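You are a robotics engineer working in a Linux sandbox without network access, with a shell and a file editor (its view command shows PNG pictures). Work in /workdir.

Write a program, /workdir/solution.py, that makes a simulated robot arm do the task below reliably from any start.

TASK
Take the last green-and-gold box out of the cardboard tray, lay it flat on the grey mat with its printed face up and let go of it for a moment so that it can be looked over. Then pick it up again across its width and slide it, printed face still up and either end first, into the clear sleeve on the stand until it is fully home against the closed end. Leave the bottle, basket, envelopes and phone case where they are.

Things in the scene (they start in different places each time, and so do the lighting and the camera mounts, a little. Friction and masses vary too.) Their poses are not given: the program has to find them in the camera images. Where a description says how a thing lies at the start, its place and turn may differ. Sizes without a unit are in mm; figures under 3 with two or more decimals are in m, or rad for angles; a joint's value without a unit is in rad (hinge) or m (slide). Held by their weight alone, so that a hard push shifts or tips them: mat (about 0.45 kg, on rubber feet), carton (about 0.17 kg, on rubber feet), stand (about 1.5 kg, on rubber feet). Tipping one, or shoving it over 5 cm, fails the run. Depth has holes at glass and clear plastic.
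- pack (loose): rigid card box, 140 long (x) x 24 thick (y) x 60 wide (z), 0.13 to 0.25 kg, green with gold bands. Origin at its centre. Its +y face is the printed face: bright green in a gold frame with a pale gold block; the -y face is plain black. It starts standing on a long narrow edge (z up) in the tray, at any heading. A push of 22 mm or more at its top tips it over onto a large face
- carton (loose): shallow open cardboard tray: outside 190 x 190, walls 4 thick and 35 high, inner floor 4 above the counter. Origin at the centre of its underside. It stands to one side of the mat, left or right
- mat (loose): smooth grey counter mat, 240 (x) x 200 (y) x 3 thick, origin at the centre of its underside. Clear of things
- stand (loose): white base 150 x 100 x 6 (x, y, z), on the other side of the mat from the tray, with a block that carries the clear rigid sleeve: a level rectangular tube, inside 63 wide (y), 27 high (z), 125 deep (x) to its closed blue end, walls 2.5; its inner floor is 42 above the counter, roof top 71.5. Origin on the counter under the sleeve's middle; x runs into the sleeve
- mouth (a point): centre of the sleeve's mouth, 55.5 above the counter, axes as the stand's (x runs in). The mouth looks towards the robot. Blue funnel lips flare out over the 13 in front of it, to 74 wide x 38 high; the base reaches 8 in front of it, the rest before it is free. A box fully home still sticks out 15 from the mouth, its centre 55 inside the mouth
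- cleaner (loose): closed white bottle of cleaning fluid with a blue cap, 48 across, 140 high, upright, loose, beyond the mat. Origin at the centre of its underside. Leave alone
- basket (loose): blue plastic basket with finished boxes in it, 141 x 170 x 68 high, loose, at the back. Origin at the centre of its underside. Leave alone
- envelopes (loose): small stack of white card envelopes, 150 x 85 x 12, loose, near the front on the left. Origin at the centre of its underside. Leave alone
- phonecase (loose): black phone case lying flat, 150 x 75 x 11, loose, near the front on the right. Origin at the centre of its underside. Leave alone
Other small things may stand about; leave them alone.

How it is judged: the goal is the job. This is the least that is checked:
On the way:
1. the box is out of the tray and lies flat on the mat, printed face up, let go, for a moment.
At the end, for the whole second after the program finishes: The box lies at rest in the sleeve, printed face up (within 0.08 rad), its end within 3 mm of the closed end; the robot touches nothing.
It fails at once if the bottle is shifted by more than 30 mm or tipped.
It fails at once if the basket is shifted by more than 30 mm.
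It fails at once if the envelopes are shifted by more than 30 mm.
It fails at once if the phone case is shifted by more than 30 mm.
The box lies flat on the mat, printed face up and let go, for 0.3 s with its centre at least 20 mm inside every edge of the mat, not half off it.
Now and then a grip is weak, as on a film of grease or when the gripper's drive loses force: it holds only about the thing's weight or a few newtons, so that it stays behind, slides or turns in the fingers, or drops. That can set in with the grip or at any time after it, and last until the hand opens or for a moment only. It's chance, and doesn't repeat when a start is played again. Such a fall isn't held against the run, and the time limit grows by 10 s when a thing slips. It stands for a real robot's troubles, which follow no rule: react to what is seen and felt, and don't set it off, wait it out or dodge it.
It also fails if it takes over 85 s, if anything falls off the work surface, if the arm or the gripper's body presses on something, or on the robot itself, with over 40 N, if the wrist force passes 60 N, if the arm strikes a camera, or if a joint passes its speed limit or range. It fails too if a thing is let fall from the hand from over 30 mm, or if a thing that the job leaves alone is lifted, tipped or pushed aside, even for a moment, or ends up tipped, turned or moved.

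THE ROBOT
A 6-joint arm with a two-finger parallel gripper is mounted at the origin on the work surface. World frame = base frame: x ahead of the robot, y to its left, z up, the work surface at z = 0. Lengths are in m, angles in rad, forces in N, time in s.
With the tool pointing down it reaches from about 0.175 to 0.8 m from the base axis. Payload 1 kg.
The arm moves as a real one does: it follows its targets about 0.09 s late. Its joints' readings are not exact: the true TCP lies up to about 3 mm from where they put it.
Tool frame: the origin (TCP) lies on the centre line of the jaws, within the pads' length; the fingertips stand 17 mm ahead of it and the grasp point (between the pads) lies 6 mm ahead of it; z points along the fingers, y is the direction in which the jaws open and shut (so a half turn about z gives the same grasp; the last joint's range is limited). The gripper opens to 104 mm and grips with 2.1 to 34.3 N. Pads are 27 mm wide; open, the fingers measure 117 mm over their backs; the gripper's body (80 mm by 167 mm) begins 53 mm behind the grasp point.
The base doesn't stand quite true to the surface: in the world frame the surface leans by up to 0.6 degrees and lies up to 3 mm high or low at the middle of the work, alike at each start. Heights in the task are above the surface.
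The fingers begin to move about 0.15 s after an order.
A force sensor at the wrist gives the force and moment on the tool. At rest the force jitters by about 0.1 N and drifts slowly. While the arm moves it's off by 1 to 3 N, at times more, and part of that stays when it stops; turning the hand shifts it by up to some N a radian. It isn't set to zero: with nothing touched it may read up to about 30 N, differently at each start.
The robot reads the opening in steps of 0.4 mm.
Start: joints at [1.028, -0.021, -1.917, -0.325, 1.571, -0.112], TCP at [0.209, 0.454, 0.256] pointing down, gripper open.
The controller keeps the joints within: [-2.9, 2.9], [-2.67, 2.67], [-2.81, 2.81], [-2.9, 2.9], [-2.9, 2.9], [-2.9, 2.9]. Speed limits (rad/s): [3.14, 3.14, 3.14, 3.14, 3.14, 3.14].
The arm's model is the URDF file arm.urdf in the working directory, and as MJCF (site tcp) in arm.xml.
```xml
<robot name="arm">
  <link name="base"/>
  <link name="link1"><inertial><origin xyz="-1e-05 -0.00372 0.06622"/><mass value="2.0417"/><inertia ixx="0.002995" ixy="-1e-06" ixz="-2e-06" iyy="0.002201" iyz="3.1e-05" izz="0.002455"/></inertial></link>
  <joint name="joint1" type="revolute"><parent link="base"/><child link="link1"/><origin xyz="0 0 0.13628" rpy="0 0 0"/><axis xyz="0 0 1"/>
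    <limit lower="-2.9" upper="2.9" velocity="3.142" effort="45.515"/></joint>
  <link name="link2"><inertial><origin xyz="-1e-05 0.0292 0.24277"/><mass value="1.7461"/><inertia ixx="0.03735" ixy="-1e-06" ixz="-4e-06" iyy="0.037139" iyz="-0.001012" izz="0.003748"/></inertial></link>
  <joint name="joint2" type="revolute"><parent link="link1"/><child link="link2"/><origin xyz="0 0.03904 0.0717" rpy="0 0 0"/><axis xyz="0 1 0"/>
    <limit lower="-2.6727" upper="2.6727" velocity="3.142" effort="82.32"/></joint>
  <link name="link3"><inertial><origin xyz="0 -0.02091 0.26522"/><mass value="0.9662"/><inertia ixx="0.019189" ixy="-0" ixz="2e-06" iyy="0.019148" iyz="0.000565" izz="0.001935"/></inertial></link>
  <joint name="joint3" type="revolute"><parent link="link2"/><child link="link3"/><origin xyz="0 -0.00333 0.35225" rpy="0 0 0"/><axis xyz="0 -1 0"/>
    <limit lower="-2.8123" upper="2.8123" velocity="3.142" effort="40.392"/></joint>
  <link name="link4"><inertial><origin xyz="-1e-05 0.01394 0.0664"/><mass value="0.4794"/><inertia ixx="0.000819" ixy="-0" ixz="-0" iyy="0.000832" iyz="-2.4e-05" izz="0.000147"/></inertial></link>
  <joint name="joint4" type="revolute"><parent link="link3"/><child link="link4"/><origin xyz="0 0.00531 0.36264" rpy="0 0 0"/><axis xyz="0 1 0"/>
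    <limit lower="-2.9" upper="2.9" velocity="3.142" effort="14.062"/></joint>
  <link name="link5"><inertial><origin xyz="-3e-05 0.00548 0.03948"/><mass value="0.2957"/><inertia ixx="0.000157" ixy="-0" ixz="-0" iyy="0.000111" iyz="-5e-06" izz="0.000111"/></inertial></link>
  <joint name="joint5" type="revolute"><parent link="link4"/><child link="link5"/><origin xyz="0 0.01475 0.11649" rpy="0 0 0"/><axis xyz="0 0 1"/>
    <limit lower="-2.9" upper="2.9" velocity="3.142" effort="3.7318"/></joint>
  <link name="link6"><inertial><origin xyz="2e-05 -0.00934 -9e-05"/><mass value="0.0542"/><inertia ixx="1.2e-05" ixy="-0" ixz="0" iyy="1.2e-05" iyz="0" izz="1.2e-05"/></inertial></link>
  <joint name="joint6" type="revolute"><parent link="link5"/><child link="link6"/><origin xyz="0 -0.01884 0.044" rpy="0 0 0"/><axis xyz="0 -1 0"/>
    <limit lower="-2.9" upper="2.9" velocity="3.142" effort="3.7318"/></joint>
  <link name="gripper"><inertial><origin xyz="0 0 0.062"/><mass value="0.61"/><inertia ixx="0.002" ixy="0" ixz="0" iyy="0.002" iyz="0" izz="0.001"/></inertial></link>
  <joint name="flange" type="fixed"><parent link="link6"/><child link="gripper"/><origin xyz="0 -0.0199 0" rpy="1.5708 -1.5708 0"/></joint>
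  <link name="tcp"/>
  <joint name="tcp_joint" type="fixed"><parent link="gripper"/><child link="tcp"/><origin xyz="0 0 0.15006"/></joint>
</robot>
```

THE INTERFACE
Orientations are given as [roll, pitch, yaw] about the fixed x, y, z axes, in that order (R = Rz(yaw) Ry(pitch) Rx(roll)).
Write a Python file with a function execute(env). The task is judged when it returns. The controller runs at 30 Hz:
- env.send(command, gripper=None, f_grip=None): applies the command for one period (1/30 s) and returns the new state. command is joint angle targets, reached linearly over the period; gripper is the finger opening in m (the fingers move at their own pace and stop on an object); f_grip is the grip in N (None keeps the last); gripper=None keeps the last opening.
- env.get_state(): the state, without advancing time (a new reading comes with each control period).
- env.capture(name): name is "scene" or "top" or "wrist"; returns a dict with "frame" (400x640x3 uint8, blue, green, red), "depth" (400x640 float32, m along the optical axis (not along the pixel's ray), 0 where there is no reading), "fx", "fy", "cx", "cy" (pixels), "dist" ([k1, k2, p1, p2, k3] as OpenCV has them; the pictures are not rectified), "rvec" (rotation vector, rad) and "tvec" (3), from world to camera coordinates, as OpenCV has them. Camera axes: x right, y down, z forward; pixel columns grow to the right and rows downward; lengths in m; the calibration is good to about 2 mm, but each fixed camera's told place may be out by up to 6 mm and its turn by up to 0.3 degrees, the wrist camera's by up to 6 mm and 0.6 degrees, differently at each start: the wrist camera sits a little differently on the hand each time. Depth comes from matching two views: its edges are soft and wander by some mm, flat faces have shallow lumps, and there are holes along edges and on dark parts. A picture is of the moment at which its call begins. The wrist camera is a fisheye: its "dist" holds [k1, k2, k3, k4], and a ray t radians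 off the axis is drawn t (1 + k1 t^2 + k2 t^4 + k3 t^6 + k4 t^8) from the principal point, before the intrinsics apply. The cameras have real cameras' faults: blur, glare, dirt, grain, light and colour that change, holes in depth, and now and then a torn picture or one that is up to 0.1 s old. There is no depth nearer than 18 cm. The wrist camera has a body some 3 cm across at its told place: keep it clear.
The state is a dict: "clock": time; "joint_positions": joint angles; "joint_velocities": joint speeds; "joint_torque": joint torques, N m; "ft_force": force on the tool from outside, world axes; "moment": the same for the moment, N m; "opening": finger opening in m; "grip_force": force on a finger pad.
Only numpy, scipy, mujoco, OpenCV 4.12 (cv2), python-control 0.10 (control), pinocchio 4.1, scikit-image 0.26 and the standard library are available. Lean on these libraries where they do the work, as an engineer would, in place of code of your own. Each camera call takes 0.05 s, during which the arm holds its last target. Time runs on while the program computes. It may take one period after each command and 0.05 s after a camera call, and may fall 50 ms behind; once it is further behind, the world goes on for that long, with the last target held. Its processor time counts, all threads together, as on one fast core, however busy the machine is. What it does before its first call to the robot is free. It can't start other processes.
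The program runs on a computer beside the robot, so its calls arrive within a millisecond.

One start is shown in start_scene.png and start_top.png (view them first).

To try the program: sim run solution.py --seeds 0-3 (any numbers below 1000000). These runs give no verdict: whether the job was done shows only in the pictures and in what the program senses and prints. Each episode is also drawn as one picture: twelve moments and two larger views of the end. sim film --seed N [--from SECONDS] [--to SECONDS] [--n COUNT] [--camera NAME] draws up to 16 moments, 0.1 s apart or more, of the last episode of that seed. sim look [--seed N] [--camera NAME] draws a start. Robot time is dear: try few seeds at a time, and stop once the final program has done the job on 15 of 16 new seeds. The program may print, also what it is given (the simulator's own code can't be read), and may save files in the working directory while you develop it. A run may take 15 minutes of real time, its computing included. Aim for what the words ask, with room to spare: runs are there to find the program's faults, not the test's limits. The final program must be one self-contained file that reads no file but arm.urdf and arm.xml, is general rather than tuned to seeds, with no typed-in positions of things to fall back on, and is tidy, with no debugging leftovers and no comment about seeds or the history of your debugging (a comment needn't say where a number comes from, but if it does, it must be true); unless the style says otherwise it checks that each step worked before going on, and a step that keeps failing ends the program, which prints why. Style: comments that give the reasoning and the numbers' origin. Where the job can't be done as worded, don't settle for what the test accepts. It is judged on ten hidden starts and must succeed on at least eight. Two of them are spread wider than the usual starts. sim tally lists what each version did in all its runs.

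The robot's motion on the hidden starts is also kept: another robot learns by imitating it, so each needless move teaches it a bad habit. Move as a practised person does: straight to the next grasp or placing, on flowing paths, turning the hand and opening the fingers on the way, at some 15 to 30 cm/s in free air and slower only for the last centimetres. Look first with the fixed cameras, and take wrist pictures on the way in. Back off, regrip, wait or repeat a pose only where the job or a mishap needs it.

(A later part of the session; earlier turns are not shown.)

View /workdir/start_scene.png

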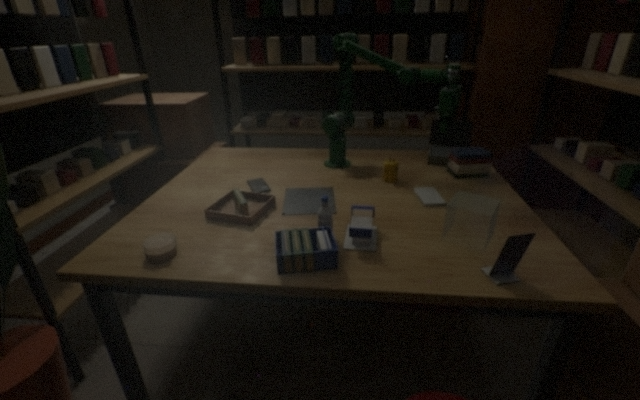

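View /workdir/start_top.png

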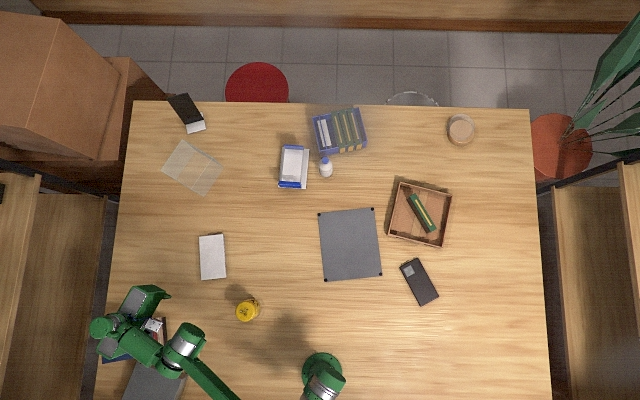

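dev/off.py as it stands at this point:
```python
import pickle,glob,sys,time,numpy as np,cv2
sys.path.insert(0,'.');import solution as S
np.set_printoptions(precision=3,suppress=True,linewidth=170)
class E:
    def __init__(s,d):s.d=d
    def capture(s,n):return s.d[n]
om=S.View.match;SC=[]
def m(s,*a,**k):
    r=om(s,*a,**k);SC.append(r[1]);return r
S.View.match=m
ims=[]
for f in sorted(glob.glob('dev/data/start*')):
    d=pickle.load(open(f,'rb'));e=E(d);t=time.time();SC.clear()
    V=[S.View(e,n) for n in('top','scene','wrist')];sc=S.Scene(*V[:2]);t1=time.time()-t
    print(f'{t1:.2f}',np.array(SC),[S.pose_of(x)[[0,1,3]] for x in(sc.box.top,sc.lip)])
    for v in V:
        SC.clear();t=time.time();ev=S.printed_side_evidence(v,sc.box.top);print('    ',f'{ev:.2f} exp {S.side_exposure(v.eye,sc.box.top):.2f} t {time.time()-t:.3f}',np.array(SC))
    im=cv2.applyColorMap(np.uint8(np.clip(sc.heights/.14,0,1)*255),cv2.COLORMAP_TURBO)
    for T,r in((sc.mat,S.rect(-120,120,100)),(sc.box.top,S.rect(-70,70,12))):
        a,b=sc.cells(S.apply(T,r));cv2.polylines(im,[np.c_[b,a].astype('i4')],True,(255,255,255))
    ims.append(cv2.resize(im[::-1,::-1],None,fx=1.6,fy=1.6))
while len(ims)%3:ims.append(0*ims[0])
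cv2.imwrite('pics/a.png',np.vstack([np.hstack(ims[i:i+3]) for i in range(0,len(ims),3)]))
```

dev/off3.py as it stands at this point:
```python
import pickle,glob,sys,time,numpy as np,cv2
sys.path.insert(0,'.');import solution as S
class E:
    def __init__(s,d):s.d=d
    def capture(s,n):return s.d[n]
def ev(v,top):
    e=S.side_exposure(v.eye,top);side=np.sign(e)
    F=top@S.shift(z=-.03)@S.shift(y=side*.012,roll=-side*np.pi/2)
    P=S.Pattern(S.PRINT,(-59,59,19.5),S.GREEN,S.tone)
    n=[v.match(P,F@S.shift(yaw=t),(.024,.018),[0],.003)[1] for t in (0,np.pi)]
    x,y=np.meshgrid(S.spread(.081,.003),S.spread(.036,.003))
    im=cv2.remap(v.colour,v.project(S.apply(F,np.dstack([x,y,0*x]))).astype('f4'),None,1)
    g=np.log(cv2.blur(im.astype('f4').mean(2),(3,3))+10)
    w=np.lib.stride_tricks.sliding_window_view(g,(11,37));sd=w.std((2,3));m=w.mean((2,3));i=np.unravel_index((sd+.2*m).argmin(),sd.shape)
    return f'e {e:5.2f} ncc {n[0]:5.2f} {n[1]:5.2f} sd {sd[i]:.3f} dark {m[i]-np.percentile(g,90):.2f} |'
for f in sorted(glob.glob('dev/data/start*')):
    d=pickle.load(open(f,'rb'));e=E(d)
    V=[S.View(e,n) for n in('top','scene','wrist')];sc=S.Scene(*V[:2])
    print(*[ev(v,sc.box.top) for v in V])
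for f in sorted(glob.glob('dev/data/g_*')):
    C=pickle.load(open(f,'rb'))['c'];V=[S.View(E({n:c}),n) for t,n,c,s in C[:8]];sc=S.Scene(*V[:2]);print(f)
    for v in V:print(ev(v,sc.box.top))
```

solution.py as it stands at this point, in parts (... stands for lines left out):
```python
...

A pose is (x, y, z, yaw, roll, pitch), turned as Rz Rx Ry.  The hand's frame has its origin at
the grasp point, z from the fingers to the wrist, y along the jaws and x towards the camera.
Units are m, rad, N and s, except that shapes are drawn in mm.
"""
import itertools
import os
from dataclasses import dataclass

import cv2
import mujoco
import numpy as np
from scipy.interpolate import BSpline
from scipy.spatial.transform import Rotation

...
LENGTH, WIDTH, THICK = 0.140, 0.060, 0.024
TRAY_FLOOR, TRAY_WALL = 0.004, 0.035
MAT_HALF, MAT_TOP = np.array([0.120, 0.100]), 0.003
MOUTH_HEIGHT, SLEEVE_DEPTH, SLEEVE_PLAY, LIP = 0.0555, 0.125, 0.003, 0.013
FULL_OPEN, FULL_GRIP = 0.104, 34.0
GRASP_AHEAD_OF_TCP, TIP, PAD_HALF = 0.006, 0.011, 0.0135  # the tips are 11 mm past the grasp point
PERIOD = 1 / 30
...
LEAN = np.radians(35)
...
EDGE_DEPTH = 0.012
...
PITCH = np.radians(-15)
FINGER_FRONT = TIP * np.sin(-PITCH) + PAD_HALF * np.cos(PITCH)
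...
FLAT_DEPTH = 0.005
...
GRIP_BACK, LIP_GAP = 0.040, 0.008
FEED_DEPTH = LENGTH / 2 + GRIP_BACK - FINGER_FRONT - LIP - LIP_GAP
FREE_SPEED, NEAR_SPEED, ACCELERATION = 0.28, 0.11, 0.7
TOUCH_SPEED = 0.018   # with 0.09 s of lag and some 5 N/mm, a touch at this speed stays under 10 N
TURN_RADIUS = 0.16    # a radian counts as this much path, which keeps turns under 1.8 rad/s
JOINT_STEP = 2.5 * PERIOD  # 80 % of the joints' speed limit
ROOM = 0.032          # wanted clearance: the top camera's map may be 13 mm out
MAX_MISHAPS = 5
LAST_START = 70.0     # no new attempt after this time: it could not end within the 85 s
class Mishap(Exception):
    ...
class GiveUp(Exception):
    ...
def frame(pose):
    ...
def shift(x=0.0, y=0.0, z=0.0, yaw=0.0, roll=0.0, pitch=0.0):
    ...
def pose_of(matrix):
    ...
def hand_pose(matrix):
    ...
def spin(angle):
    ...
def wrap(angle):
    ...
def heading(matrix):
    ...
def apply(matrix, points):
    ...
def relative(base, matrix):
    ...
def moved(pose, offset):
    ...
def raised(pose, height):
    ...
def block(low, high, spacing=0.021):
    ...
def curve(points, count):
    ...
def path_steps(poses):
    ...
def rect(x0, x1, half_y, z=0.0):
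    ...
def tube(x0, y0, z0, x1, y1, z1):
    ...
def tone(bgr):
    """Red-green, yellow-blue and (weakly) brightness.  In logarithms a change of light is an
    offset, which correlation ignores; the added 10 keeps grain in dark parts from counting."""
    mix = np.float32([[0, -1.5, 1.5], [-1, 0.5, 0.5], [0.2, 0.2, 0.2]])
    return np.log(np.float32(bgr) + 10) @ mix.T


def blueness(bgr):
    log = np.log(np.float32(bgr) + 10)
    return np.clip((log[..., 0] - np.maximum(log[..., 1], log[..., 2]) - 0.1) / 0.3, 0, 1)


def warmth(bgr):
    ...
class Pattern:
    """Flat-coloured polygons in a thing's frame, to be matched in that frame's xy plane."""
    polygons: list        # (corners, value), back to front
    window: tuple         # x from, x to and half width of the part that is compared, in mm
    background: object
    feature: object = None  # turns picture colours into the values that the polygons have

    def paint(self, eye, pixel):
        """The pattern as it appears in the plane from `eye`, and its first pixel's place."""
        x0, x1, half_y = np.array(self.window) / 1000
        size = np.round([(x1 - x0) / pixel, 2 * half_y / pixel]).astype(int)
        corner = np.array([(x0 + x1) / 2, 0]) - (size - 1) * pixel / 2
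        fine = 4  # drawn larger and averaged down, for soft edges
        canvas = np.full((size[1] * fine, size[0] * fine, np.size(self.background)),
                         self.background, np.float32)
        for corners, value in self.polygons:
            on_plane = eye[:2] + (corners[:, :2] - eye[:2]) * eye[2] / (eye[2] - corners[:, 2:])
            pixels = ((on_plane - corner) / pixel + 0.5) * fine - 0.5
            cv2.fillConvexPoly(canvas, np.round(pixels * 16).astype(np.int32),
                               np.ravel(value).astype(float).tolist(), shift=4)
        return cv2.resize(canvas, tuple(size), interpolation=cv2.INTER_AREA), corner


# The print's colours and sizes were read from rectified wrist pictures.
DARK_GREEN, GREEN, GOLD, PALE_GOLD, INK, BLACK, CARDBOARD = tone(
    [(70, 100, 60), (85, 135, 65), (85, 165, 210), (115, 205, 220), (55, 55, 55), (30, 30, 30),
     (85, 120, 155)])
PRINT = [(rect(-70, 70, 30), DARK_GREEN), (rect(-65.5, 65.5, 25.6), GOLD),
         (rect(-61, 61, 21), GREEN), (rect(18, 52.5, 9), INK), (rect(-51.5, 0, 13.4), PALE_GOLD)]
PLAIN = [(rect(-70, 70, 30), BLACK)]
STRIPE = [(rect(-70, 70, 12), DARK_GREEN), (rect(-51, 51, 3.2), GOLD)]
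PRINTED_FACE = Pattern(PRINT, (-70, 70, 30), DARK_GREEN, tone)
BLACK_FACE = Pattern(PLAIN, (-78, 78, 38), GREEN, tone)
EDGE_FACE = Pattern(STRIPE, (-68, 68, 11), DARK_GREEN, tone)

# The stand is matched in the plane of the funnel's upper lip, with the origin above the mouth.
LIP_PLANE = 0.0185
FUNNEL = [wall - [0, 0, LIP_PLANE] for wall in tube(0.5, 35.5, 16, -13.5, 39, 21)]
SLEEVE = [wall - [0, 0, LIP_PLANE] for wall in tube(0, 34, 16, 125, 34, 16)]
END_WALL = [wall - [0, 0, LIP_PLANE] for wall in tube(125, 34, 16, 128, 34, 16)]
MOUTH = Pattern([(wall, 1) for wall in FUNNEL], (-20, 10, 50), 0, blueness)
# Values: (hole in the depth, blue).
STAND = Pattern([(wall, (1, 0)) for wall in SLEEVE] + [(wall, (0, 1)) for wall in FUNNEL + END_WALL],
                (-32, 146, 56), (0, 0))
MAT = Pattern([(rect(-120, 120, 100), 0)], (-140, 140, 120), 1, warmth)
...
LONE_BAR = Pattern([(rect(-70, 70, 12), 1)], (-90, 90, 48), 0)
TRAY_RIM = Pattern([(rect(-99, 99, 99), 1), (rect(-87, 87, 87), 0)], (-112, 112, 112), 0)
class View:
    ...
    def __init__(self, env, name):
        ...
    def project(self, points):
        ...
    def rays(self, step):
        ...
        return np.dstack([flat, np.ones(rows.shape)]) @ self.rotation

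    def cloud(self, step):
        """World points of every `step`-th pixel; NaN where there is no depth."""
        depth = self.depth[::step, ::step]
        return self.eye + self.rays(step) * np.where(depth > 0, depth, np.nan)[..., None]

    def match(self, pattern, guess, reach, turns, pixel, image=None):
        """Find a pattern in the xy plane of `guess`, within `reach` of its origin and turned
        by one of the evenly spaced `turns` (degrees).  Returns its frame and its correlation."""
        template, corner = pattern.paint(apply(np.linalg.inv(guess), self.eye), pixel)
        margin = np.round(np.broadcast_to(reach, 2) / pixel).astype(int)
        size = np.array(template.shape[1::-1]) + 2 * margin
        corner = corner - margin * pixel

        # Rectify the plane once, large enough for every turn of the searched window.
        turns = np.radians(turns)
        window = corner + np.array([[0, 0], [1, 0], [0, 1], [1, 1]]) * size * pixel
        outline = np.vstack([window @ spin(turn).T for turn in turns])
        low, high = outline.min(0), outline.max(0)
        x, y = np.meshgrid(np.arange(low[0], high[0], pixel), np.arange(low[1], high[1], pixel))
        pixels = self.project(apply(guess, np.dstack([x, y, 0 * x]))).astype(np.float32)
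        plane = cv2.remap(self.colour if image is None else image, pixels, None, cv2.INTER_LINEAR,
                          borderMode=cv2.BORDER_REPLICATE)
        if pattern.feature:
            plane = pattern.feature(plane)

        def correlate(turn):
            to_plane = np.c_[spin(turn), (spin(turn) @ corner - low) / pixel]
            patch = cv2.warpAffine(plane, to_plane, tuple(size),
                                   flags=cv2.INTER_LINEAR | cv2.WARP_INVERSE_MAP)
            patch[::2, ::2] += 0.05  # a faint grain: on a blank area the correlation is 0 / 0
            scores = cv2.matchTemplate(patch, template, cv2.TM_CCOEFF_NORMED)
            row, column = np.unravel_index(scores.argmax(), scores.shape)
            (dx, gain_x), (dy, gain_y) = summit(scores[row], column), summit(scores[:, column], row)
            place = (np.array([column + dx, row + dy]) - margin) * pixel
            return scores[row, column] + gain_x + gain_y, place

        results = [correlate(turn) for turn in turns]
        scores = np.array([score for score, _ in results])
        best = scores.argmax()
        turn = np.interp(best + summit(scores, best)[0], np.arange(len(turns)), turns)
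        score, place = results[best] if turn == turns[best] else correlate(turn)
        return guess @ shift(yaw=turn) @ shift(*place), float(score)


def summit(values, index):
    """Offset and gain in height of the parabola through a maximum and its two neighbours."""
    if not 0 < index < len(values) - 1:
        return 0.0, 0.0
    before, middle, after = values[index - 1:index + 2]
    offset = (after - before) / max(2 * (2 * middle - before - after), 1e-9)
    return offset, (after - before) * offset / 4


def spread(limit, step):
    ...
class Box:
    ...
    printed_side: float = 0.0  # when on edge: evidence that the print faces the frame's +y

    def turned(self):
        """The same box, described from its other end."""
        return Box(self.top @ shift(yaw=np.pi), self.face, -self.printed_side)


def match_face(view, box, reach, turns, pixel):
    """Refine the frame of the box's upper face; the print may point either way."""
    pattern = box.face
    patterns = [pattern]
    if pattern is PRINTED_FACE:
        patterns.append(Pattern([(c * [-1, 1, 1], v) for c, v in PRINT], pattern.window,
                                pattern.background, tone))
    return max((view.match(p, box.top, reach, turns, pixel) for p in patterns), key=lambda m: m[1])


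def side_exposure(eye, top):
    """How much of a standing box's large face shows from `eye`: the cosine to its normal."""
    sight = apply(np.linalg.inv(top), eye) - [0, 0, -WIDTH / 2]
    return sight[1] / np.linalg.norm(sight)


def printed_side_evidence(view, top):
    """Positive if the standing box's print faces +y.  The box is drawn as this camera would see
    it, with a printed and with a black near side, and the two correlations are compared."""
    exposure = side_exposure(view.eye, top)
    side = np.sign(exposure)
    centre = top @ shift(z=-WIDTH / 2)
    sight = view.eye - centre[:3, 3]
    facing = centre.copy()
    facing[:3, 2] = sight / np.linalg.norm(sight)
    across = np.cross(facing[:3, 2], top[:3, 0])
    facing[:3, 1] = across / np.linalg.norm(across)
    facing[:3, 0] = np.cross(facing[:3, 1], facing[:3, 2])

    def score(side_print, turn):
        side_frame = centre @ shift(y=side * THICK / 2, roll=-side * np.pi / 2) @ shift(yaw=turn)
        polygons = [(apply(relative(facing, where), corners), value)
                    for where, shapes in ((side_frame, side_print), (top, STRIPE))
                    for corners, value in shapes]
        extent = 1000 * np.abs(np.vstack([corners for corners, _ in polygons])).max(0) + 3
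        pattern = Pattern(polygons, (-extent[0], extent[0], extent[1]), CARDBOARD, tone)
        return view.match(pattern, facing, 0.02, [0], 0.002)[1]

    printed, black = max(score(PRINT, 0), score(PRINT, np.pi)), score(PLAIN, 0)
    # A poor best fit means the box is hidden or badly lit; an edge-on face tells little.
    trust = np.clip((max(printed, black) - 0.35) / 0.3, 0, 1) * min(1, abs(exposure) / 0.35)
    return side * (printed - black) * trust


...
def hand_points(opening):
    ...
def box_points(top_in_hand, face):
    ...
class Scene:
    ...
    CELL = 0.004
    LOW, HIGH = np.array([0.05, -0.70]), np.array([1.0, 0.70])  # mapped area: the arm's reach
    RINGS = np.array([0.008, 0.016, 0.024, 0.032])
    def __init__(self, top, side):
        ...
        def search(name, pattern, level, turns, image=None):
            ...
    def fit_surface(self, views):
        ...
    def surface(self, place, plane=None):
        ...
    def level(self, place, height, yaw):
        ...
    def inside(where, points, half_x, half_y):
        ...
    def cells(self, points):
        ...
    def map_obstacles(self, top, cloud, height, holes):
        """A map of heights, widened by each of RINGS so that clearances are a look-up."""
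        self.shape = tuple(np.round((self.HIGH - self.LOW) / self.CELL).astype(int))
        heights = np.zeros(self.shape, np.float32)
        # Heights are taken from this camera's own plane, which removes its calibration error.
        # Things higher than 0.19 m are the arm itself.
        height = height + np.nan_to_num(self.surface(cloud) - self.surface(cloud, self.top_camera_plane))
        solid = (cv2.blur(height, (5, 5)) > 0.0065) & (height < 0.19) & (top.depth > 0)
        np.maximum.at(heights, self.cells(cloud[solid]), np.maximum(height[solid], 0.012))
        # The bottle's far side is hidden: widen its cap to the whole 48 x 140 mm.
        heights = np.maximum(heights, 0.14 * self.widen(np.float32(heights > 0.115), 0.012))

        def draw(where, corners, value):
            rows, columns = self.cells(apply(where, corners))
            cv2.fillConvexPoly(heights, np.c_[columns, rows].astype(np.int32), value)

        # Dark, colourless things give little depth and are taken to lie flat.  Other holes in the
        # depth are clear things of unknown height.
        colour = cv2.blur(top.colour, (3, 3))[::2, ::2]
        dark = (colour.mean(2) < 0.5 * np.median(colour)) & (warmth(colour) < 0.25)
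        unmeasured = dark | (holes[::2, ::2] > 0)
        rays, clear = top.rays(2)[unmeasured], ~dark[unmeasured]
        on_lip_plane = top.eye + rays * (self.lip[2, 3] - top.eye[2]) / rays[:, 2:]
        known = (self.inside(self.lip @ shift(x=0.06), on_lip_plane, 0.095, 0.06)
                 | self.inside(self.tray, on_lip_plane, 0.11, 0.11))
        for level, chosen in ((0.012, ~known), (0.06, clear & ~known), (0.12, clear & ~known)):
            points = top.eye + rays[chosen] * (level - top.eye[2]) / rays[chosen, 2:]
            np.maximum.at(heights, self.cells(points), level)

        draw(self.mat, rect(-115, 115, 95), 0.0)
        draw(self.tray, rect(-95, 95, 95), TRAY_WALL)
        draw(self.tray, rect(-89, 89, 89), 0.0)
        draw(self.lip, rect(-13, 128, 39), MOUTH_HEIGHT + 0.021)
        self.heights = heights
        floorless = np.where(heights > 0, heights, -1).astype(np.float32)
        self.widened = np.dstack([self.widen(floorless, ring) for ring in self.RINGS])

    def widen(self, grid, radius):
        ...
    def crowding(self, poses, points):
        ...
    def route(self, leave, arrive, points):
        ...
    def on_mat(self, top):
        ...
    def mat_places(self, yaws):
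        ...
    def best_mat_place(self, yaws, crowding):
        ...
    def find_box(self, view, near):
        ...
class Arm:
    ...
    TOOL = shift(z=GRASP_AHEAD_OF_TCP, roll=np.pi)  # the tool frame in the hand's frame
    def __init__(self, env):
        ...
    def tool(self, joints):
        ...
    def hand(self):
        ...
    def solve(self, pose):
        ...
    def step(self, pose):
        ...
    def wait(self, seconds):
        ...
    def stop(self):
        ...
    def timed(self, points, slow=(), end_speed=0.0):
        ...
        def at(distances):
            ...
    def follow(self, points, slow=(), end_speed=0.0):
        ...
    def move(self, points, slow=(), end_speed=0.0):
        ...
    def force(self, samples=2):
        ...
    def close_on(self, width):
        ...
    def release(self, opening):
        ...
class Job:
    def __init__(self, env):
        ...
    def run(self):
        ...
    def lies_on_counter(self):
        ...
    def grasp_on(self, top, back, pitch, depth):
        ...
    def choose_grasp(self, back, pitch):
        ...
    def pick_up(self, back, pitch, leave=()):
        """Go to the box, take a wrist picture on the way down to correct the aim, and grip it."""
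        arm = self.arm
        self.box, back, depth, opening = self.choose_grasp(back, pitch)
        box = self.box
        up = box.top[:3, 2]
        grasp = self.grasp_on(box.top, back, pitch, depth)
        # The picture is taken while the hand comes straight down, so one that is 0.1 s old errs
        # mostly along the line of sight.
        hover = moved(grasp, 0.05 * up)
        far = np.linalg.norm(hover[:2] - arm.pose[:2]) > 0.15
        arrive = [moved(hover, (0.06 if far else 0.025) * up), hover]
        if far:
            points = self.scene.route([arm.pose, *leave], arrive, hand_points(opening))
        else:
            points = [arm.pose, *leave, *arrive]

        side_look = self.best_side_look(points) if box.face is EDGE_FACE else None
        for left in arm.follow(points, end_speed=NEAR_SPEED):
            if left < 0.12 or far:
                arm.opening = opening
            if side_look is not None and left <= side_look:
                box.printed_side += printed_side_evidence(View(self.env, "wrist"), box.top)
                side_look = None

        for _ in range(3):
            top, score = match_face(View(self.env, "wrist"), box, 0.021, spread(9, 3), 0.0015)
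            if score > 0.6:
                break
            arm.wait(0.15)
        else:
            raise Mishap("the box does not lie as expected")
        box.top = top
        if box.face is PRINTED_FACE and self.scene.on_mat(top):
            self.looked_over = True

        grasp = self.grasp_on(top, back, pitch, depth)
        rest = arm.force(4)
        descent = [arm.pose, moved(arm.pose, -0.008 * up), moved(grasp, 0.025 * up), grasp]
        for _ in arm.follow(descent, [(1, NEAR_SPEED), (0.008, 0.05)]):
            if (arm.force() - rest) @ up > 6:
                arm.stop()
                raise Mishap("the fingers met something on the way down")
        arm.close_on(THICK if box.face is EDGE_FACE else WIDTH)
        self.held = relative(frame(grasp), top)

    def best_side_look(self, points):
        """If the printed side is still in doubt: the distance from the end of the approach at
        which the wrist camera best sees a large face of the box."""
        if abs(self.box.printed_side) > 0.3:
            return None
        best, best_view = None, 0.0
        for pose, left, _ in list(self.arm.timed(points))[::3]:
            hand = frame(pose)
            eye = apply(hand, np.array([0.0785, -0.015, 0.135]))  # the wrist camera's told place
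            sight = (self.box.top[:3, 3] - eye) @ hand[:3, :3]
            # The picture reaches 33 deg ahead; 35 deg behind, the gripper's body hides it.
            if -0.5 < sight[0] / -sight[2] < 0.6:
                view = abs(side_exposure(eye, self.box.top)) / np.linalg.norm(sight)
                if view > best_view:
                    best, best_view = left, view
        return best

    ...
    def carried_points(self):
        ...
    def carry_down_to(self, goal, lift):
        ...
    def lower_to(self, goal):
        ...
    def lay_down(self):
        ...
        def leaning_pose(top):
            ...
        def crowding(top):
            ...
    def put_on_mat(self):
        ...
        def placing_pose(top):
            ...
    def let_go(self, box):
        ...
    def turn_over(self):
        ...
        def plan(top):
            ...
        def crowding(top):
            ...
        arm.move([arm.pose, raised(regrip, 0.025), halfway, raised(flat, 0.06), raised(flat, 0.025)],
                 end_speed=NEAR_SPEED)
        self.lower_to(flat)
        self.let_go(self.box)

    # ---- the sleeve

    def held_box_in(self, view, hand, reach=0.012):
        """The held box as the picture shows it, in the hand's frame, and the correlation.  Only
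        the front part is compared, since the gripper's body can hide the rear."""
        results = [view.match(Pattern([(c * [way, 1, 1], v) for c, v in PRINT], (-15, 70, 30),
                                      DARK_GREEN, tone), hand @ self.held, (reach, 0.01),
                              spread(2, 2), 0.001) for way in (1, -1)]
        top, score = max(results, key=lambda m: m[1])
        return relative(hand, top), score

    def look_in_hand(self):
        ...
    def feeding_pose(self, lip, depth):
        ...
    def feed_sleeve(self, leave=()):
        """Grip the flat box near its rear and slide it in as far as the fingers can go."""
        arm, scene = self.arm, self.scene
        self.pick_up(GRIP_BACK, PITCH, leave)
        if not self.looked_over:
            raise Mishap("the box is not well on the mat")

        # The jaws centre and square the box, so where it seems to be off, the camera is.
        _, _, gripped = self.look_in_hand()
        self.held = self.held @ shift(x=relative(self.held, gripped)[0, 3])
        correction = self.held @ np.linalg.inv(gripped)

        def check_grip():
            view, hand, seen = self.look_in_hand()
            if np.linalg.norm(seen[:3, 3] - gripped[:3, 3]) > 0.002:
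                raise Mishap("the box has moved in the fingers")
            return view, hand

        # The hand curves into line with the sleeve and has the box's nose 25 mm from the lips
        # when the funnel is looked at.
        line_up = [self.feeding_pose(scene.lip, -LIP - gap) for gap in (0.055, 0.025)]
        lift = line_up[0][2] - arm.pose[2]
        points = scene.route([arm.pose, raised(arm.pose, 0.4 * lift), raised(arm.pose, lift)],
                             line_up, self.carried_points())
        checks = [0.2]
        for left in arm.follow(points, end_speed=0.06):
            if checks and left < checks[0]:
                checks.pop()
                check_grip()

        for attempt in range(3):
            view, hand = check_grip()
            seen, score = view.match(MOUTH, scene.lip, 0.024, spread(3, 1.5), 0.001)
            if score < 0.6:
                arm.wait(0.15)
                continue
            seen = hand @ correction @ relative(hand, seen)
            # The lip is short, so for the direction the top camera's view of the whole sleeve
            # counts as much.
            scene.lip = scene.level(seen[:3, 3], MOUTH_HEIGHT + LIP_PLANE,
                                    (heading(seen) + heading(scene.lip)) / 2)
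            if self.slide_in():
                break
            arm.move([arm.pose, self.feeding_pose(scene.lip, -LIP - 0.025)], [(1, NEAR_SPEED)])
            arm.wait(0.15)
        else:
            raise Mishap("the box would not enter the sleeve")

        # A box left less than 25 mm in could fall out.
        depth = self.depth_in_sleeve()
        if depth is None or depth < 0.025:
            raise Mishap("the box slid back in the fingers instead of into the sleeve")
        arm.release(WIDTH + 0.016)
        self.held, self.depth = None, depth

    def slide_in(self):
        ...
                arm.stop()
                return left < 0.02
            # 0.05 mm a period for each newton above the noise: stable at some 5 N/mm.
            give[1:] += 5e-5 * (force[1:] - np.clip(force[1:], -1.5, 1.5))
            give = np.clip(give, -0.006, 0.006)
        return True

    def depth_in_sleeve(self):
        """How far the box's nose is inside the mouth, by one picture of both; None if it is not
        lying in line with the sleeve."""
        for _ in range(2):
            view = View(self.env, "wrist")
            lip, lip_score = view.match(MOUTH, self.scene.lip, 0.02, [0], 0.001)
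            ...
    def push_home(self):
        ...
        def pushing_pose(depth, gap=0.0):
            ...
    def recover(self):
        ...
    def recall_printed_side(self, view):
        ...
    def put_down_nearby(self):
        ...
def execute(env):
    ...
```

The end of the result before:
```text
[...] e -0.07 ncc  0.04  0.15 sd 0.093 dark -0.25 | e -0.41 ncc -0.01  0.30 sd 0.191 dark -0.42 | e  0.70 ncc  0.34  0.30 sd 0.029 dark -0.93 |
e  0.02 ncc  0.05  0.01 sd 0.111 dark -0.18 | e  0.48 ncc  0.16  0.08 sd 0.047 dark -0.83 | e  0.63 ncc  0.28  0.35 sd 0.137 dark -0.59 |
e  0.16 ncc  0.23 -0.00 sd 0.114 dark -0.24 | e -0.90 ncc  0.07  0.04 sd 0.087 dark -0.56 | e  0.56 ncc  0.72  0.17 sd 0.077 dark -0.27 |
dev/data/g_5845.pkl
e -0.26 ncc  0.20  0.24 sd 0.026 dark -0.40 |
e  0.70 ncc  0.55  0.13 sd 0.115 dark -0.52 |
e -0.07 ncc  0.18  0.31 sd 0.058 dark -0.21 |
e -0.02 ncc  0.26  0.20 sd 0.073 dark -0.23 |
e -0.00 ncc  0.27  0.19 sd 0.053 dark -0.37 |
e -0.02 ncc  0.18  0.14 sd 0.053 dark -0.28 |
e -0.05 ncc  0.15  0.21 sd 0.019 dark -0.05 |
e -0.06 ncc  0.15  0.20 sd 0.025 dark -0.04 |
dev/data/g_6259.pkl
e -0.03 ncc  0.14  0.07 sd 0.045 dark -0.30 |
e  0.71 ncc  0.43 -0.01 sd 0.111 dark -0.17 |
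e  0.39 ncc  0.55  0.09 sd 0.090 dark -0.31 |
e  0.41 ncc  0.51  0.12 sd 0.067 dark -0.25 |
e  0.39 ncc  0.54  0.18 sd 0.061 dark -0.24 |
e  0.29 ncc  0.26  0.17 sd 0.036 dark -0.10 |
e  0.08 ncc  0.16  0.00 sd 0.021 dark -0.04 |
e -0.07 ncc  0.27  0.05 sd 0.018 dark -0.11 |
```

```bash
cd /workdir; sed -i 's/patch\[::2, ::2\] += 0.05/patch[::2, ::2] += 0.02/' solution.py
python - <<'E'
s=open('/workdir/dev/off3.py').read()
s=s.replace("P=S.Pattern(S.PRINT,(-59,59,19.5),S.GREEN,S.tone)","P=S.Pattern([(c,x[2]) for c,x in S.PRINT],(-59,59,19.5),0,lambda b:np.ascontiguousarray(S.tone(b)[...,2]))")
open('/workdir/dev/off3.py','w').write(s)
E
python dev/off3.py
```

```text
e -0.26 ncc  0.16  0.16 sd 0.026 dark -0.40 | e  0.70 ncc  0.86  0.14 sd 0.129 dark -0.59 | e -0.07 ncc  0.10  0.53 sd 0.058 dark -0.21 |
e -0.03 ncc  0.13  0.32 sd 0.045 dark -0.30 | e  0.71 ncc  0.91 -0.02 sd 0.111 dark -0.18 | e  0.39 ncc  0.95  0.06 sd 0.091 dark -0.31 |
e  0.09 ncc  0.68  0.41 sd 0.238 dark -0.27 | e -0.66 ncc  0.15  0.29 sd 0.060 dark -0.97 | e  0.85 ncc  0.95 -0.00 sd 0.260 dark -0.65 |
e -0.05 ncc  0.00  0.39 sd 0.109 dark -0.25 | e  0.81 ncc  0.12  0.25 sd 0.059 dark -0.89 | e  0.27 ncc  0.50 -0.06 sd 0.067 dark -0.56 |
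e  0.03 ncc  0.38  0.14 sd 0.153 dark -0.29 | e  0.71 ncc  0.86  0.02 sd 0.141 dark -0.45 | e  0.50 ncc  0.63  0.80 sd 0.199 dark -0.45 |
e -0.07 ncc -0.33  0.59 sd 0.093 dark -0.25 | e -0.41 ncc  0.28  0.79 sd 0.191 dark -0.42 | e  0.70 ncc  0.31  0.10 sd 0.028 dark -0.93 |
e  0.02 ncc  0.38  0.10 sd 0.111 dark -0.18 | e  0.48 ncc  0.22  0.12 sd 0.048 dark -0.83 | e  0.63 ncc  0.50  0.11 sd 0.137 dark -0.59 |
e  0.16 ncc  0.80  0.19 sd 0.114 dark -0.24 | e -0.90 ncc  0.05  0.10 sd 0.087 dark -0.56 | e  0.56 ncc  0.89  0.28 sd 0.076 dark -0.27 |
dev/data/g_5845.pkl
e -0.26 ncc  0.16  0.16 sd 0.026 dark -0.40 |
e  0.70 ncc  0.86  0.16 sd 0.115 dark -0.52 |
e -0.07 ncc  0.13  0.48 sd 0.057 dark -0.21 |
e -0.02 ncc -0.05  0.61 sd 0.073 dark -0.23 |
e -0.00 ncc  0.38  0.35 sd 0.052 dark -0.37 |
e -0.02 ncc  0.64 -0.04 sd 0.054 dark -0.28 |
e -0.05 ncc  0.51  0.29 sd 0.019 dark -0.05 |
e -0.06 ncc  0.51  0.45 sd 0.025 dark -0.04 |
dev/data/g_6259.pkl
e -0.03 ncc  0.13  0.32 sd 0.045 dark -0.30 |
e  0.71 ncc  0.91 -0.02 sd 0.111 dark -0.16 |
e  0.39 ncc  0.95  0.08 sd 0.090 dark -0.31 |
e  0.41 ncc  0.88  0.08 sd 0.067 dark -0.25 |
e  0.39 ncc  0.87  0.31 sd 0.061 dark -0.23 |
e  0.29 ncc  0.51  0.46 sd 0.035 dark -0.10 |
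e  0.08 ncc  0.33  0.62 sd 0.021 dark -0.04 |
e -0.07 ncc  0.54  0.03 sd 0.018 dark -0.12 |
```

```bash
cd /workdir; cat > dev/ed.py <<'E'
s=open('/workdir/solution.py').read()
def r(a,b):
    global s
    assert s.count(a)==1,(s.count(a),a)
    s=s.replace(a,b)
def between(a,b,new):
    global s
    i=s.index(a);j=s.index(b,i);s=s[:i]+new+s[j:]
def save(): open('/workdir/solution.py','w').write(s)
E
python - <<'E'
import sys;sys.path.insert(0,'dev');from ed import *
r('''    """Red-green, yellow-blue and (weakly) brightness.  In''','''    """Red-green, yellow-blue and brightness.  In''')
r("[[0, -1.5, 1.5], [-1, 0.5, 0.5], [0.2, 0.2, 0.2]]","[[0, -1, 1], [-0.6, 0.3, 0.3], [0.25, 0.25, 0.25]]")
r('''def blueness(bgr):''','''def brightness(bgr):
    return tone(bgr)[..., 2].copy()


def blueness(bgr):''')
r("""INK, BLACK, CARDBOARD = tone(
    [(70, 100, 60), (85, 135, 65), (85, 165, 210), (115, 205, 220), (55, 55, 55), (30, 30, 30),
     (85, 120, 155)])""","""INK, BLACK = tone(
    [(70, 100, 60), (85, 135, 65), (85, 165, 210), (115, 205, 220), (55, 55, 55), (30, 30, 30)])""")
between("PLAIN = [","\n# The stand is matched","""PRINTED_FACE = Pattern(PRINT, (-70, 70, 30), DARK_GREEN, tone)
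BLACK_FACE = Pattern([(rect(-70, 70, 30), BLACK)], (-78, 78, 38), GREEN, tone)
EDGE_FACE = Pattern([(rect(-51, 51, 3.2), GOLD)], (-68, 68, 11), DARK_GREEN, tone)
# The front part of the print: when the box is held, the gripper's body can hide the rear.
HELD_PRINT = Pattern(PRINT, (-15, 70, 30), DARK_GREEN, tone)
# The inside of the print by brightness alone: an upright face is often too shaded for colours.
SIDE_PRINT = Pattern([(c, colour[2]) for c, colour in PRINT], (-59, 59, 19.5), 0, brightness)
""")
r('''    def paint(self, eye, pixel):''','''    def end_for_end(self):
        return replace(self, polygons=[(c * [-1, 1, 1], value) for c, value in self.polygons])

    def paint(self, eye, pixel):''')
r("import dataclass\n","import dataclass, replace\n")
between("def match_face(","def side_exposure",'''def match_face(view, box, reach, turns, pixel):
    """Refine the frame of the box's upper face."""
    match = view.match_either_way if box.face is PRINTED_FACE else view.match
    return match(box.face, box.top, reach, turns, pixel)


''')
r('''

def summit(''','''
    def match_either_way(self, pattern, *search):
        return max((self.match(p, *search) for p in (pattern, pattern.end_for_end())),
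                   key=lambda found: found[1])


def summit(''')
between("        x, y = np.meshgrid(np.arange(low[0]","        if pattern.feature:","""        plane = self.rectify(guess, low, high, pixel, image)
""")
r('''    def match(self, pattern, guess''','''    def rectify(self, where, low, high, pixel, image=None):
        """The picture, or another `image` of this camera, as it falls on a frame's xy plane."""
        x, y = np.meshgrid(np.arange(low[0], high[0], pixel), np.arange(low[1], high[1], pixel))
        pixels = self.project(apply(where, np.dstack([x, y, 0 * x]))).astype(np.float32)
        return cv2.remap(self.colour if image is None else image, pixels, None, cv2.INTER_LINEAR,
                         borderMode=cv2.BORDER_REPLICATE)

    def match(self, pattern, guess''')
between("def printed_side_evidence","# -----",'''def printed_side_evidence(view, top):
    """Up to +1 if the standing box's print faces +y, to -1 if it faces -y, 0 if it can't be told."""
    exposure = side_exposure(view.eye, top)
    side = np.sign(exposure)
    face = top @ shift(y=side * THICK / 2, z=-WIDTH / 2, roll=-side * np.pi / 2)
    score = view.match_either_way(SIDE_PRINT, face, (0.024, 0.018), [0], 0.003)[1]

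    # Printed faces were seen to score 0.8 or more, black ones under 0.4.  But a hidden face
    # scores low too, so black also needs an evenly dark patch nearly the size of the face.
    shade = cv2.blur(brightness(view.rectify(face, (-0.081, -0.036), (0.081, 0.036), 0.003)), (3, 3))
    patches = np.lib.stride_tricks.sliding_window_view(shade, (11, 37))
    black = ((patches.std((2, 3)) < 0.075)
             & (patches.mean((2, 3)) < np.percentile(shade, 90) - 0.27)).any()
    verdict = np.clip((score - 0.58) / 0.25, -0.8 if black else 0, 1)
    return side * verdict * np.clip((abs(exposure) - 0.2) / 0.2, 0, 1)  # edge-on tells nothing


''')
between('''        """The held box as the picture shows it''',"        return relative(hand, top), score",'''        """The held box as the picture shows it, in the hand's frame, and the correlation."""
        top, score = view.match_either_way(HELD_PRINT, hand @ self.held, 0.011, spread(2, 2), 0.001)
''')
r("def held_box_in(self, view, hand, reach=0.012)","def held_box_in(self, view, hand)")
r("""                box.printed_side += printed_side_evidence(View(self.env, "wrist"), box.top)
                side_look = None
""","""                self.look_at_side()
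                side_look = None
        if box.face is EDGE_FACE and abs(box.printed_side) < 0.2:
            beside = raised(moved(hover, 0.14 * box.top[:3, 1]), 0.09)
            arm.move([arm.pose, raised(hover, 0.09), beside])
            arm.wait(0.1)
            self.look_at_side()
            arm.move([arm.pose, raised(hover, 0.09), hover], end_speed=NEAR_SPEED)
""")
r('''    def best_side_look(''','''    def look_at_side(self):
        """At a glancing angle a small error of place is a large one on the side face, so the
        box's top is first found in the same picture."""
        view = View(self.env, "wrist")
        top, score = match_face(view, self.box, 0.03, spread(4, 4), 0.003)
        self.box.printed_side += printed_side_evidence(view, top if score > 0.5 else self.box.top)

    def best_side_look(''')
r("abs(self.box.printed_side) > 0.3","abs(self.box.printed_side) > 0.6")
r("(warmth(colour) < 0.25)","(warmth(colour) < np.median(warmth(colour)) - 0.25)")
r("(colour.mean(2) < 0.5 * np.median(colour))","(colour.mean(2) < 0.65 * np.median(colour))")
r("heights > 0.115","heights > 0.1")
save()
E
OMP_NUM_THREADS=1 python dev/off.py
cat > dev/run.py <<'E'
# development wrapper: runs solution.py and records what it sensed
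import pickle,time,traceback,numpy as np,sys
src=open('/workdir/solution.py').read()
import types
S=types.ModuleType('sol');sys.modules['sol']=S;exec(compile(src,'solution.py','exec'),S.__dict__)
np.set_printoptions(precision=1,suppress=True,linewidth=200,floatmode='fixed')
class Env:
    def __init__(s,e): s.e=e;s.L={'s':[],'c':[],'m':[]}
    def get_state(s): return s.e.get_state()
    def send(s,q,g=None,f=None):
        st=s.e.send(q,g,f);s.L['s'].append((np.array(q),g,f,st));return st
    def capture(s,n):
        st=s.e.get_state();c=s.e.capture(n);s.L['c'].append(('',n,c,st));return c
def execute(env,hook=None):
    E=Env(env);out=[]
    def T(): return E.L['s'][-1][3]['clock'] if E.L['s'] else 0
    names={id(v):k for k,v in S.__dict__.items() if isinstance(v,S.Pattern)}
    om=S.View.match
    def m(s,p,g,*a,**k):
        r=om(s,p,g,*a,**k);d=S.pose_of(S.relative(g,r[0]))
        out.append(f"{T():5.2f}    #{len(E.L['c'])-1} {names.get(id(p),'rev'):12} {r[1]:.2f} d {d[:2]*1e3} {np.degrees(d[3]):.2f}");return r
    S.View.match=m
    def wrap(c,n):
        f=getattr(c,n)
        def w(s,*a,**k):
            out.append(f'{T():5.2f} {n}');r=f(s,*a,**k)
            if n in('depth_in_sleeve','slide_in','look_at_side','lower_to'):out.append(f'{T():5.2f}   {n} -> {r} side {s.box and s.box.printed_side} z {(s.arm.pose[2]-a[0][2])*1e3 if a else 0:.1f}')
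            if n=='recover':out.append(f'   found {names.get(id(s.box.face))} {S.pose_of(s.box.top)*[1e3,1e3,1e3,57.3,57.3,57.3]} side {s.box.printed_side} depth {s.depth}')
            return r
        setattr(c,n,w)
    for n in 'pick_up look_at_side lower_to lay_down put_on_mat turn_over feed_sleeve slide_in depth_in_sleeve push_home recover put_down_nearby'.split():wrap(S.Job,n)
    if hook:hook(S,E)
    try:S.execute(E)
    except Exception:traceback.print_exc(file=sys.stdout)
    name='r_%d'%(time.time_ns()//1000%10**9);E.L['log']=out
    print(name);print('\n'.join(o for o in out if (' rev ' not in o or float(o.split()[3])>.55) and (' 0.00    #' not in o or 'SIDE' in o or 'rev' in o or 'EDGE' in o)))
    pickle.dump(E.L,open(f'/workdir/dev/data/{name}.pkl','wb'))
E
sim run dev/run.py --seeds 0-1
```

```text
0.17 [0.959 0.955 0.941 0.937 0.519 0.931 0.959 0.953 0.698 0.6  ] [array([ 0.586,  0.141, -0.941]), array([ 0.459, -0.301, -0.034])]
     0.22 exp -0.26 t 0.003 [0.161 0.159]
     1.00 exp 0.70 t 0.002 [0.863 0.144]
     -0.00 exp -0.07 t 0.002 [0.084 0.537]
0.17 [0.967 0.965 0.947 0.642 0.881 0.909 0.946 0.94  0.629 0.605] [array([ 0.626, -0.187, -0.642]), array([ 0.579,  0.305, -0.182])]
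     -0.00 exp -0.03 t 0.003 [0.081 0.345]
     1.00 exp 0.70 t 0.002 [ 0.91  -0.025]
     0.97 exp 0.39 t 0.002 [0.944 0.064]
0.16 [0.954 0.952 0.929 0.94  0.556 0.932 0.895 0.973 0.542 0.589] [array([0.684, 0.168, 0.81 ]), array([ 0.49 , -0.314, -0.134])]
     0.00 exp 0.09 t 0.003 [0.678 0.395]
     0.80 exp -0.66 t 0.003 [0.144 0.315]
     1.00 exp 0.85 t 0.002 [ 0.944 -0.007]
0.16 [0.946 0.948 0.928 0.676 0.881 0.882 0.953 0.773 0.702 0.611] [array([ 0.617, -0.259, -0.839]), array([0.531, 0.271, 0.088])]
     -0.00 exp -0.05 t 0.003 [-0.004  0.385]
     -0.80 exp 0.81 t 0.002 [0.122 0.247]
     -0.11 exp 0.27 t 0.002 [ 0.503 -0.052]
0.16 [0.966 0.961 0.943 0.825 0.908 0.933 0.939 0.793 0.672 0.638] [array([ 0.647, -0.291, -0.551]), array([ 0.546,  0.153, -0.142])]
     0.00 exp 0.03 t 0.003 [0.363 0.138]
     1.00 exp 0.71 t 0.002 [0.865 0.008]
     0.84 exp 0.50 t 0.002 [0.614 0.791]
0.15 [0.971 0.969 0.955 0.944 0.722 0.924 0.813 0.956 0.71  0.662] [array([0.676, 0.219, 0.378]), array([ 0.591, -0.205, -0.182])]
     -0.00 exp -0.07 t 0.003 [-0.343  0.579]
     -0.83 exp -0.41 t 0.002 [0.29  0.789]
     -0.80 exp 0.70 t 0.002 [0.3   0.118]
0.16 [0.951 0.95  0.931 0.628 0.921 0.917 0.947 0.955 0.652 0.631] [array([ 0.573, -0.144, -0.348]), array([ 0.489,  0.291, -0.063])]
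     0.00 exp 0.02 t 0.003 [0.375 0.104]
     -0.80 exp 0.48 t 0.003 [0.216 0.117]
     0.00 exp 0.63 t 0.003 [0.497 0.106]
0.16 [0.961 0.962 0.94  0.892 0.51  0.921 0.706 0.959 0.662 0.712] [array([0.531, 0.188, 1.471]), array([ 0.56 , -0.321,  0.139])]
     0.00 exp 0.16 t 0.003 [0.804 0.197]
     0.80 exp -0.90 t 0.002 [0.052 0.1  ]
     1.00 exp 0.56 t 0.002 [0.894 0.28 ]
seed 0: ran (18.37 s, 0.15 s of it while the program computed)
  peaks (forces smoothed over 0.04 s; joint_speed as a share of its limit): {'wrist_N': 11.86, 'joint_speed': 0.47}
  printed:
    The box is home in the sleeve.
    r_514917598
     0.00    #1 EDGE_FACE    0.70 d [2.4 2.5] 0.13
     0.00    #1 SIDE_PRINT   -0.00 d [-24.0 -18.0] 0.00
     0.00    #1 SIDE_PRINT   0.12 d [  8.8 -10.7] 0.00
     0.00 lay_down
     0.00 pick_up
     3.78    #2 EDGE_FACE    0.86 d [-5.8 -6.9] 0.81
     7.23 lower_to
     7.87   lower_to -> None side -0.8 z -0.7
     8.40 feed_sleeve
     8.40 pick_up
     9.27    #3 PRINTED_FACE 0.19 d [21.0 -1.1] 0.12
     9.27    #3 rev          0.85 d [ 1.7 -1.1] 0.25
    10.28    #4 HELD_PRINT   0.32 d [11.0 -1.7] 0.51
    10.28    #4 rev          0.91 d [-0.6 -1.8] 0.56
    11.17    #5 HELD_PRINT   0.31 d [-0.4 -1.8] 0.43
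    11.17    #5 rev          0.91 d [-0.1 -1.8] 0.53
    12.05    #6 HELD_PRINT   0.32 d [-0.4 -1.7] 0.29
    12.05    #6 rev          0.90 d [-0.1 -1.8] 0.48
    12.05    #6 MOUTH        0.91 d [-10.2  -2.1] 0.36
    12.05 slide_in
    13.83   slide_in -> True side 0.0 z 0.0
    13.83 depth_in_sleeve
    13.83    #7 MOUTH        0.89 d [ 1.4 -2.9] -0.00
    13.83    #7 PRINTED_FACE 0.25 d [64.5  1.4] -0.00
    13.83    #7 rev          0.56 d [0.4 1.0] -0.00
    13.83   depth_in_sleeve -> 0.07043208512663843 side 0.0 z 0.0
    14.08 push_home
    16.45 depth_in_sleeve
    16.45    #8 MOUTH        0.79 d [ 1.5 -3.1] -0.00
    16.45    #8 PRINTED_FACE 0.29 d [75.0  0.9] -0.00
    16.45   depth_in_sleeve -> 0.12388032629340892 side 0.0 z 0.0
seed 1: ran (15.0 s, 0.15 s of it while the program computed)
  peaks (forces smoothed over 0.04 s; joint_speed as a share of its limit): {'wrist_N': 4.71, 'joint_speed': 0.47}
  printed:
    12.3 s: the box slid back in the fingers instead of into the sleeve
    Traceback (most recent call last):
      File "/workdir/dev/run.py", line 33, in execute
        try:S.execute(E)
            ~~~~~~~~~^^^
      File "solution.py", line 1228, in execute
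        Job(env).run()
        ~~~~~~~~~~~~^^
      File "solution.py", line 786, in run
        self.recover()
        ~~~~~~~~~~~~^^
      File "/workdir/dev/run.py", line 26, in w
        out.append(f'{T():5.2f} {n}');r=f(s,*a,**k)
                                        ~^^^^^^^^^^
      File "solution.py", line 1176, in recover
        self.put_down_nearby()
        ~~~~~~~~~~~~~~~~~~~~^^
      File "/workdir/dev/run.py", line 26, in w
        out.append(f'{T():5.2f} {n}');r=f(s,*a,**k)
                                        ~^^^^^^^^^^
      File "solution.py", line 1215, in put_down_nearby
        points = self.carried_points()
      File "solution.py", line 911, in carried_points
        return np.vstack([hand_points(self.arm.holding), box_points(self.held, self.box.face)])
                                                                               ^^^^^^^^^^^^^
    AttributeError: 'NoneType' object has no attribute 'face'
    r_510136703
     0.00    #1 EDGE_FACE    0.70 d [1.2 3.4] -0.93
     0.00    #1 SIDE_PRINT   0.16 d [-24.0   4.6] 0.00
     0.00    #1 SIDE_PRINT   0.86 d [11.2  6.4] 0.00
     0.00 lay_down
     0.00 pick_up
     2.78    #2 EDGE_FACE    0.91 d [8.1 2.0] 0.75
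     5.50 lower_to
     6.07   lower_to -> None side 1.2237166505378902 z 0.2
     6.60 feed_sleeve
     6.60 pick_up
     7.47    #3 PRINTED_FACE 0.82 d [1.8 2.1] 0.29
     8.48    #4 HELD_PRINT   0.91 d [-1.0  3.3] -0.34
     9.47    #5 HELD_PRINT   0.87 d [-0.2  3.2] -0.35
    10.35    #6 HELD_PRINT   0.85 d [-0.3  3.2] -0.41
    10.35    #6 MOUTH        0.93 d [-0.7 -5.5] 0.35
    10.35 slide_in
    12.33   slide_in -> True side 0.0 z 0.0
    12.33 depth_in_sleeve
    12.33    #7 MOUTH        0.95 d [2.0 0.9] 0.00
    12.33    #7 PRINTED_FACE 0.43 d [-4.4  2.0] 0.00
    12.33    #8 MOUTH        0.89 d [2.1 0.8] 0.00
    12.33    #8 PRINTED_FACE 0.39 d [1.4 2.0] 0.00
    12.33   depth_in_sleeve -> None side 0.0 z 0.0
    12.33 recover
    12.53 put_down_nearby
seed 0 drawn, picture: /workdir/pics/film_12_0.png
seed 1 drawn, picture: /workdir/pics/film_12_1.png
2 run
```

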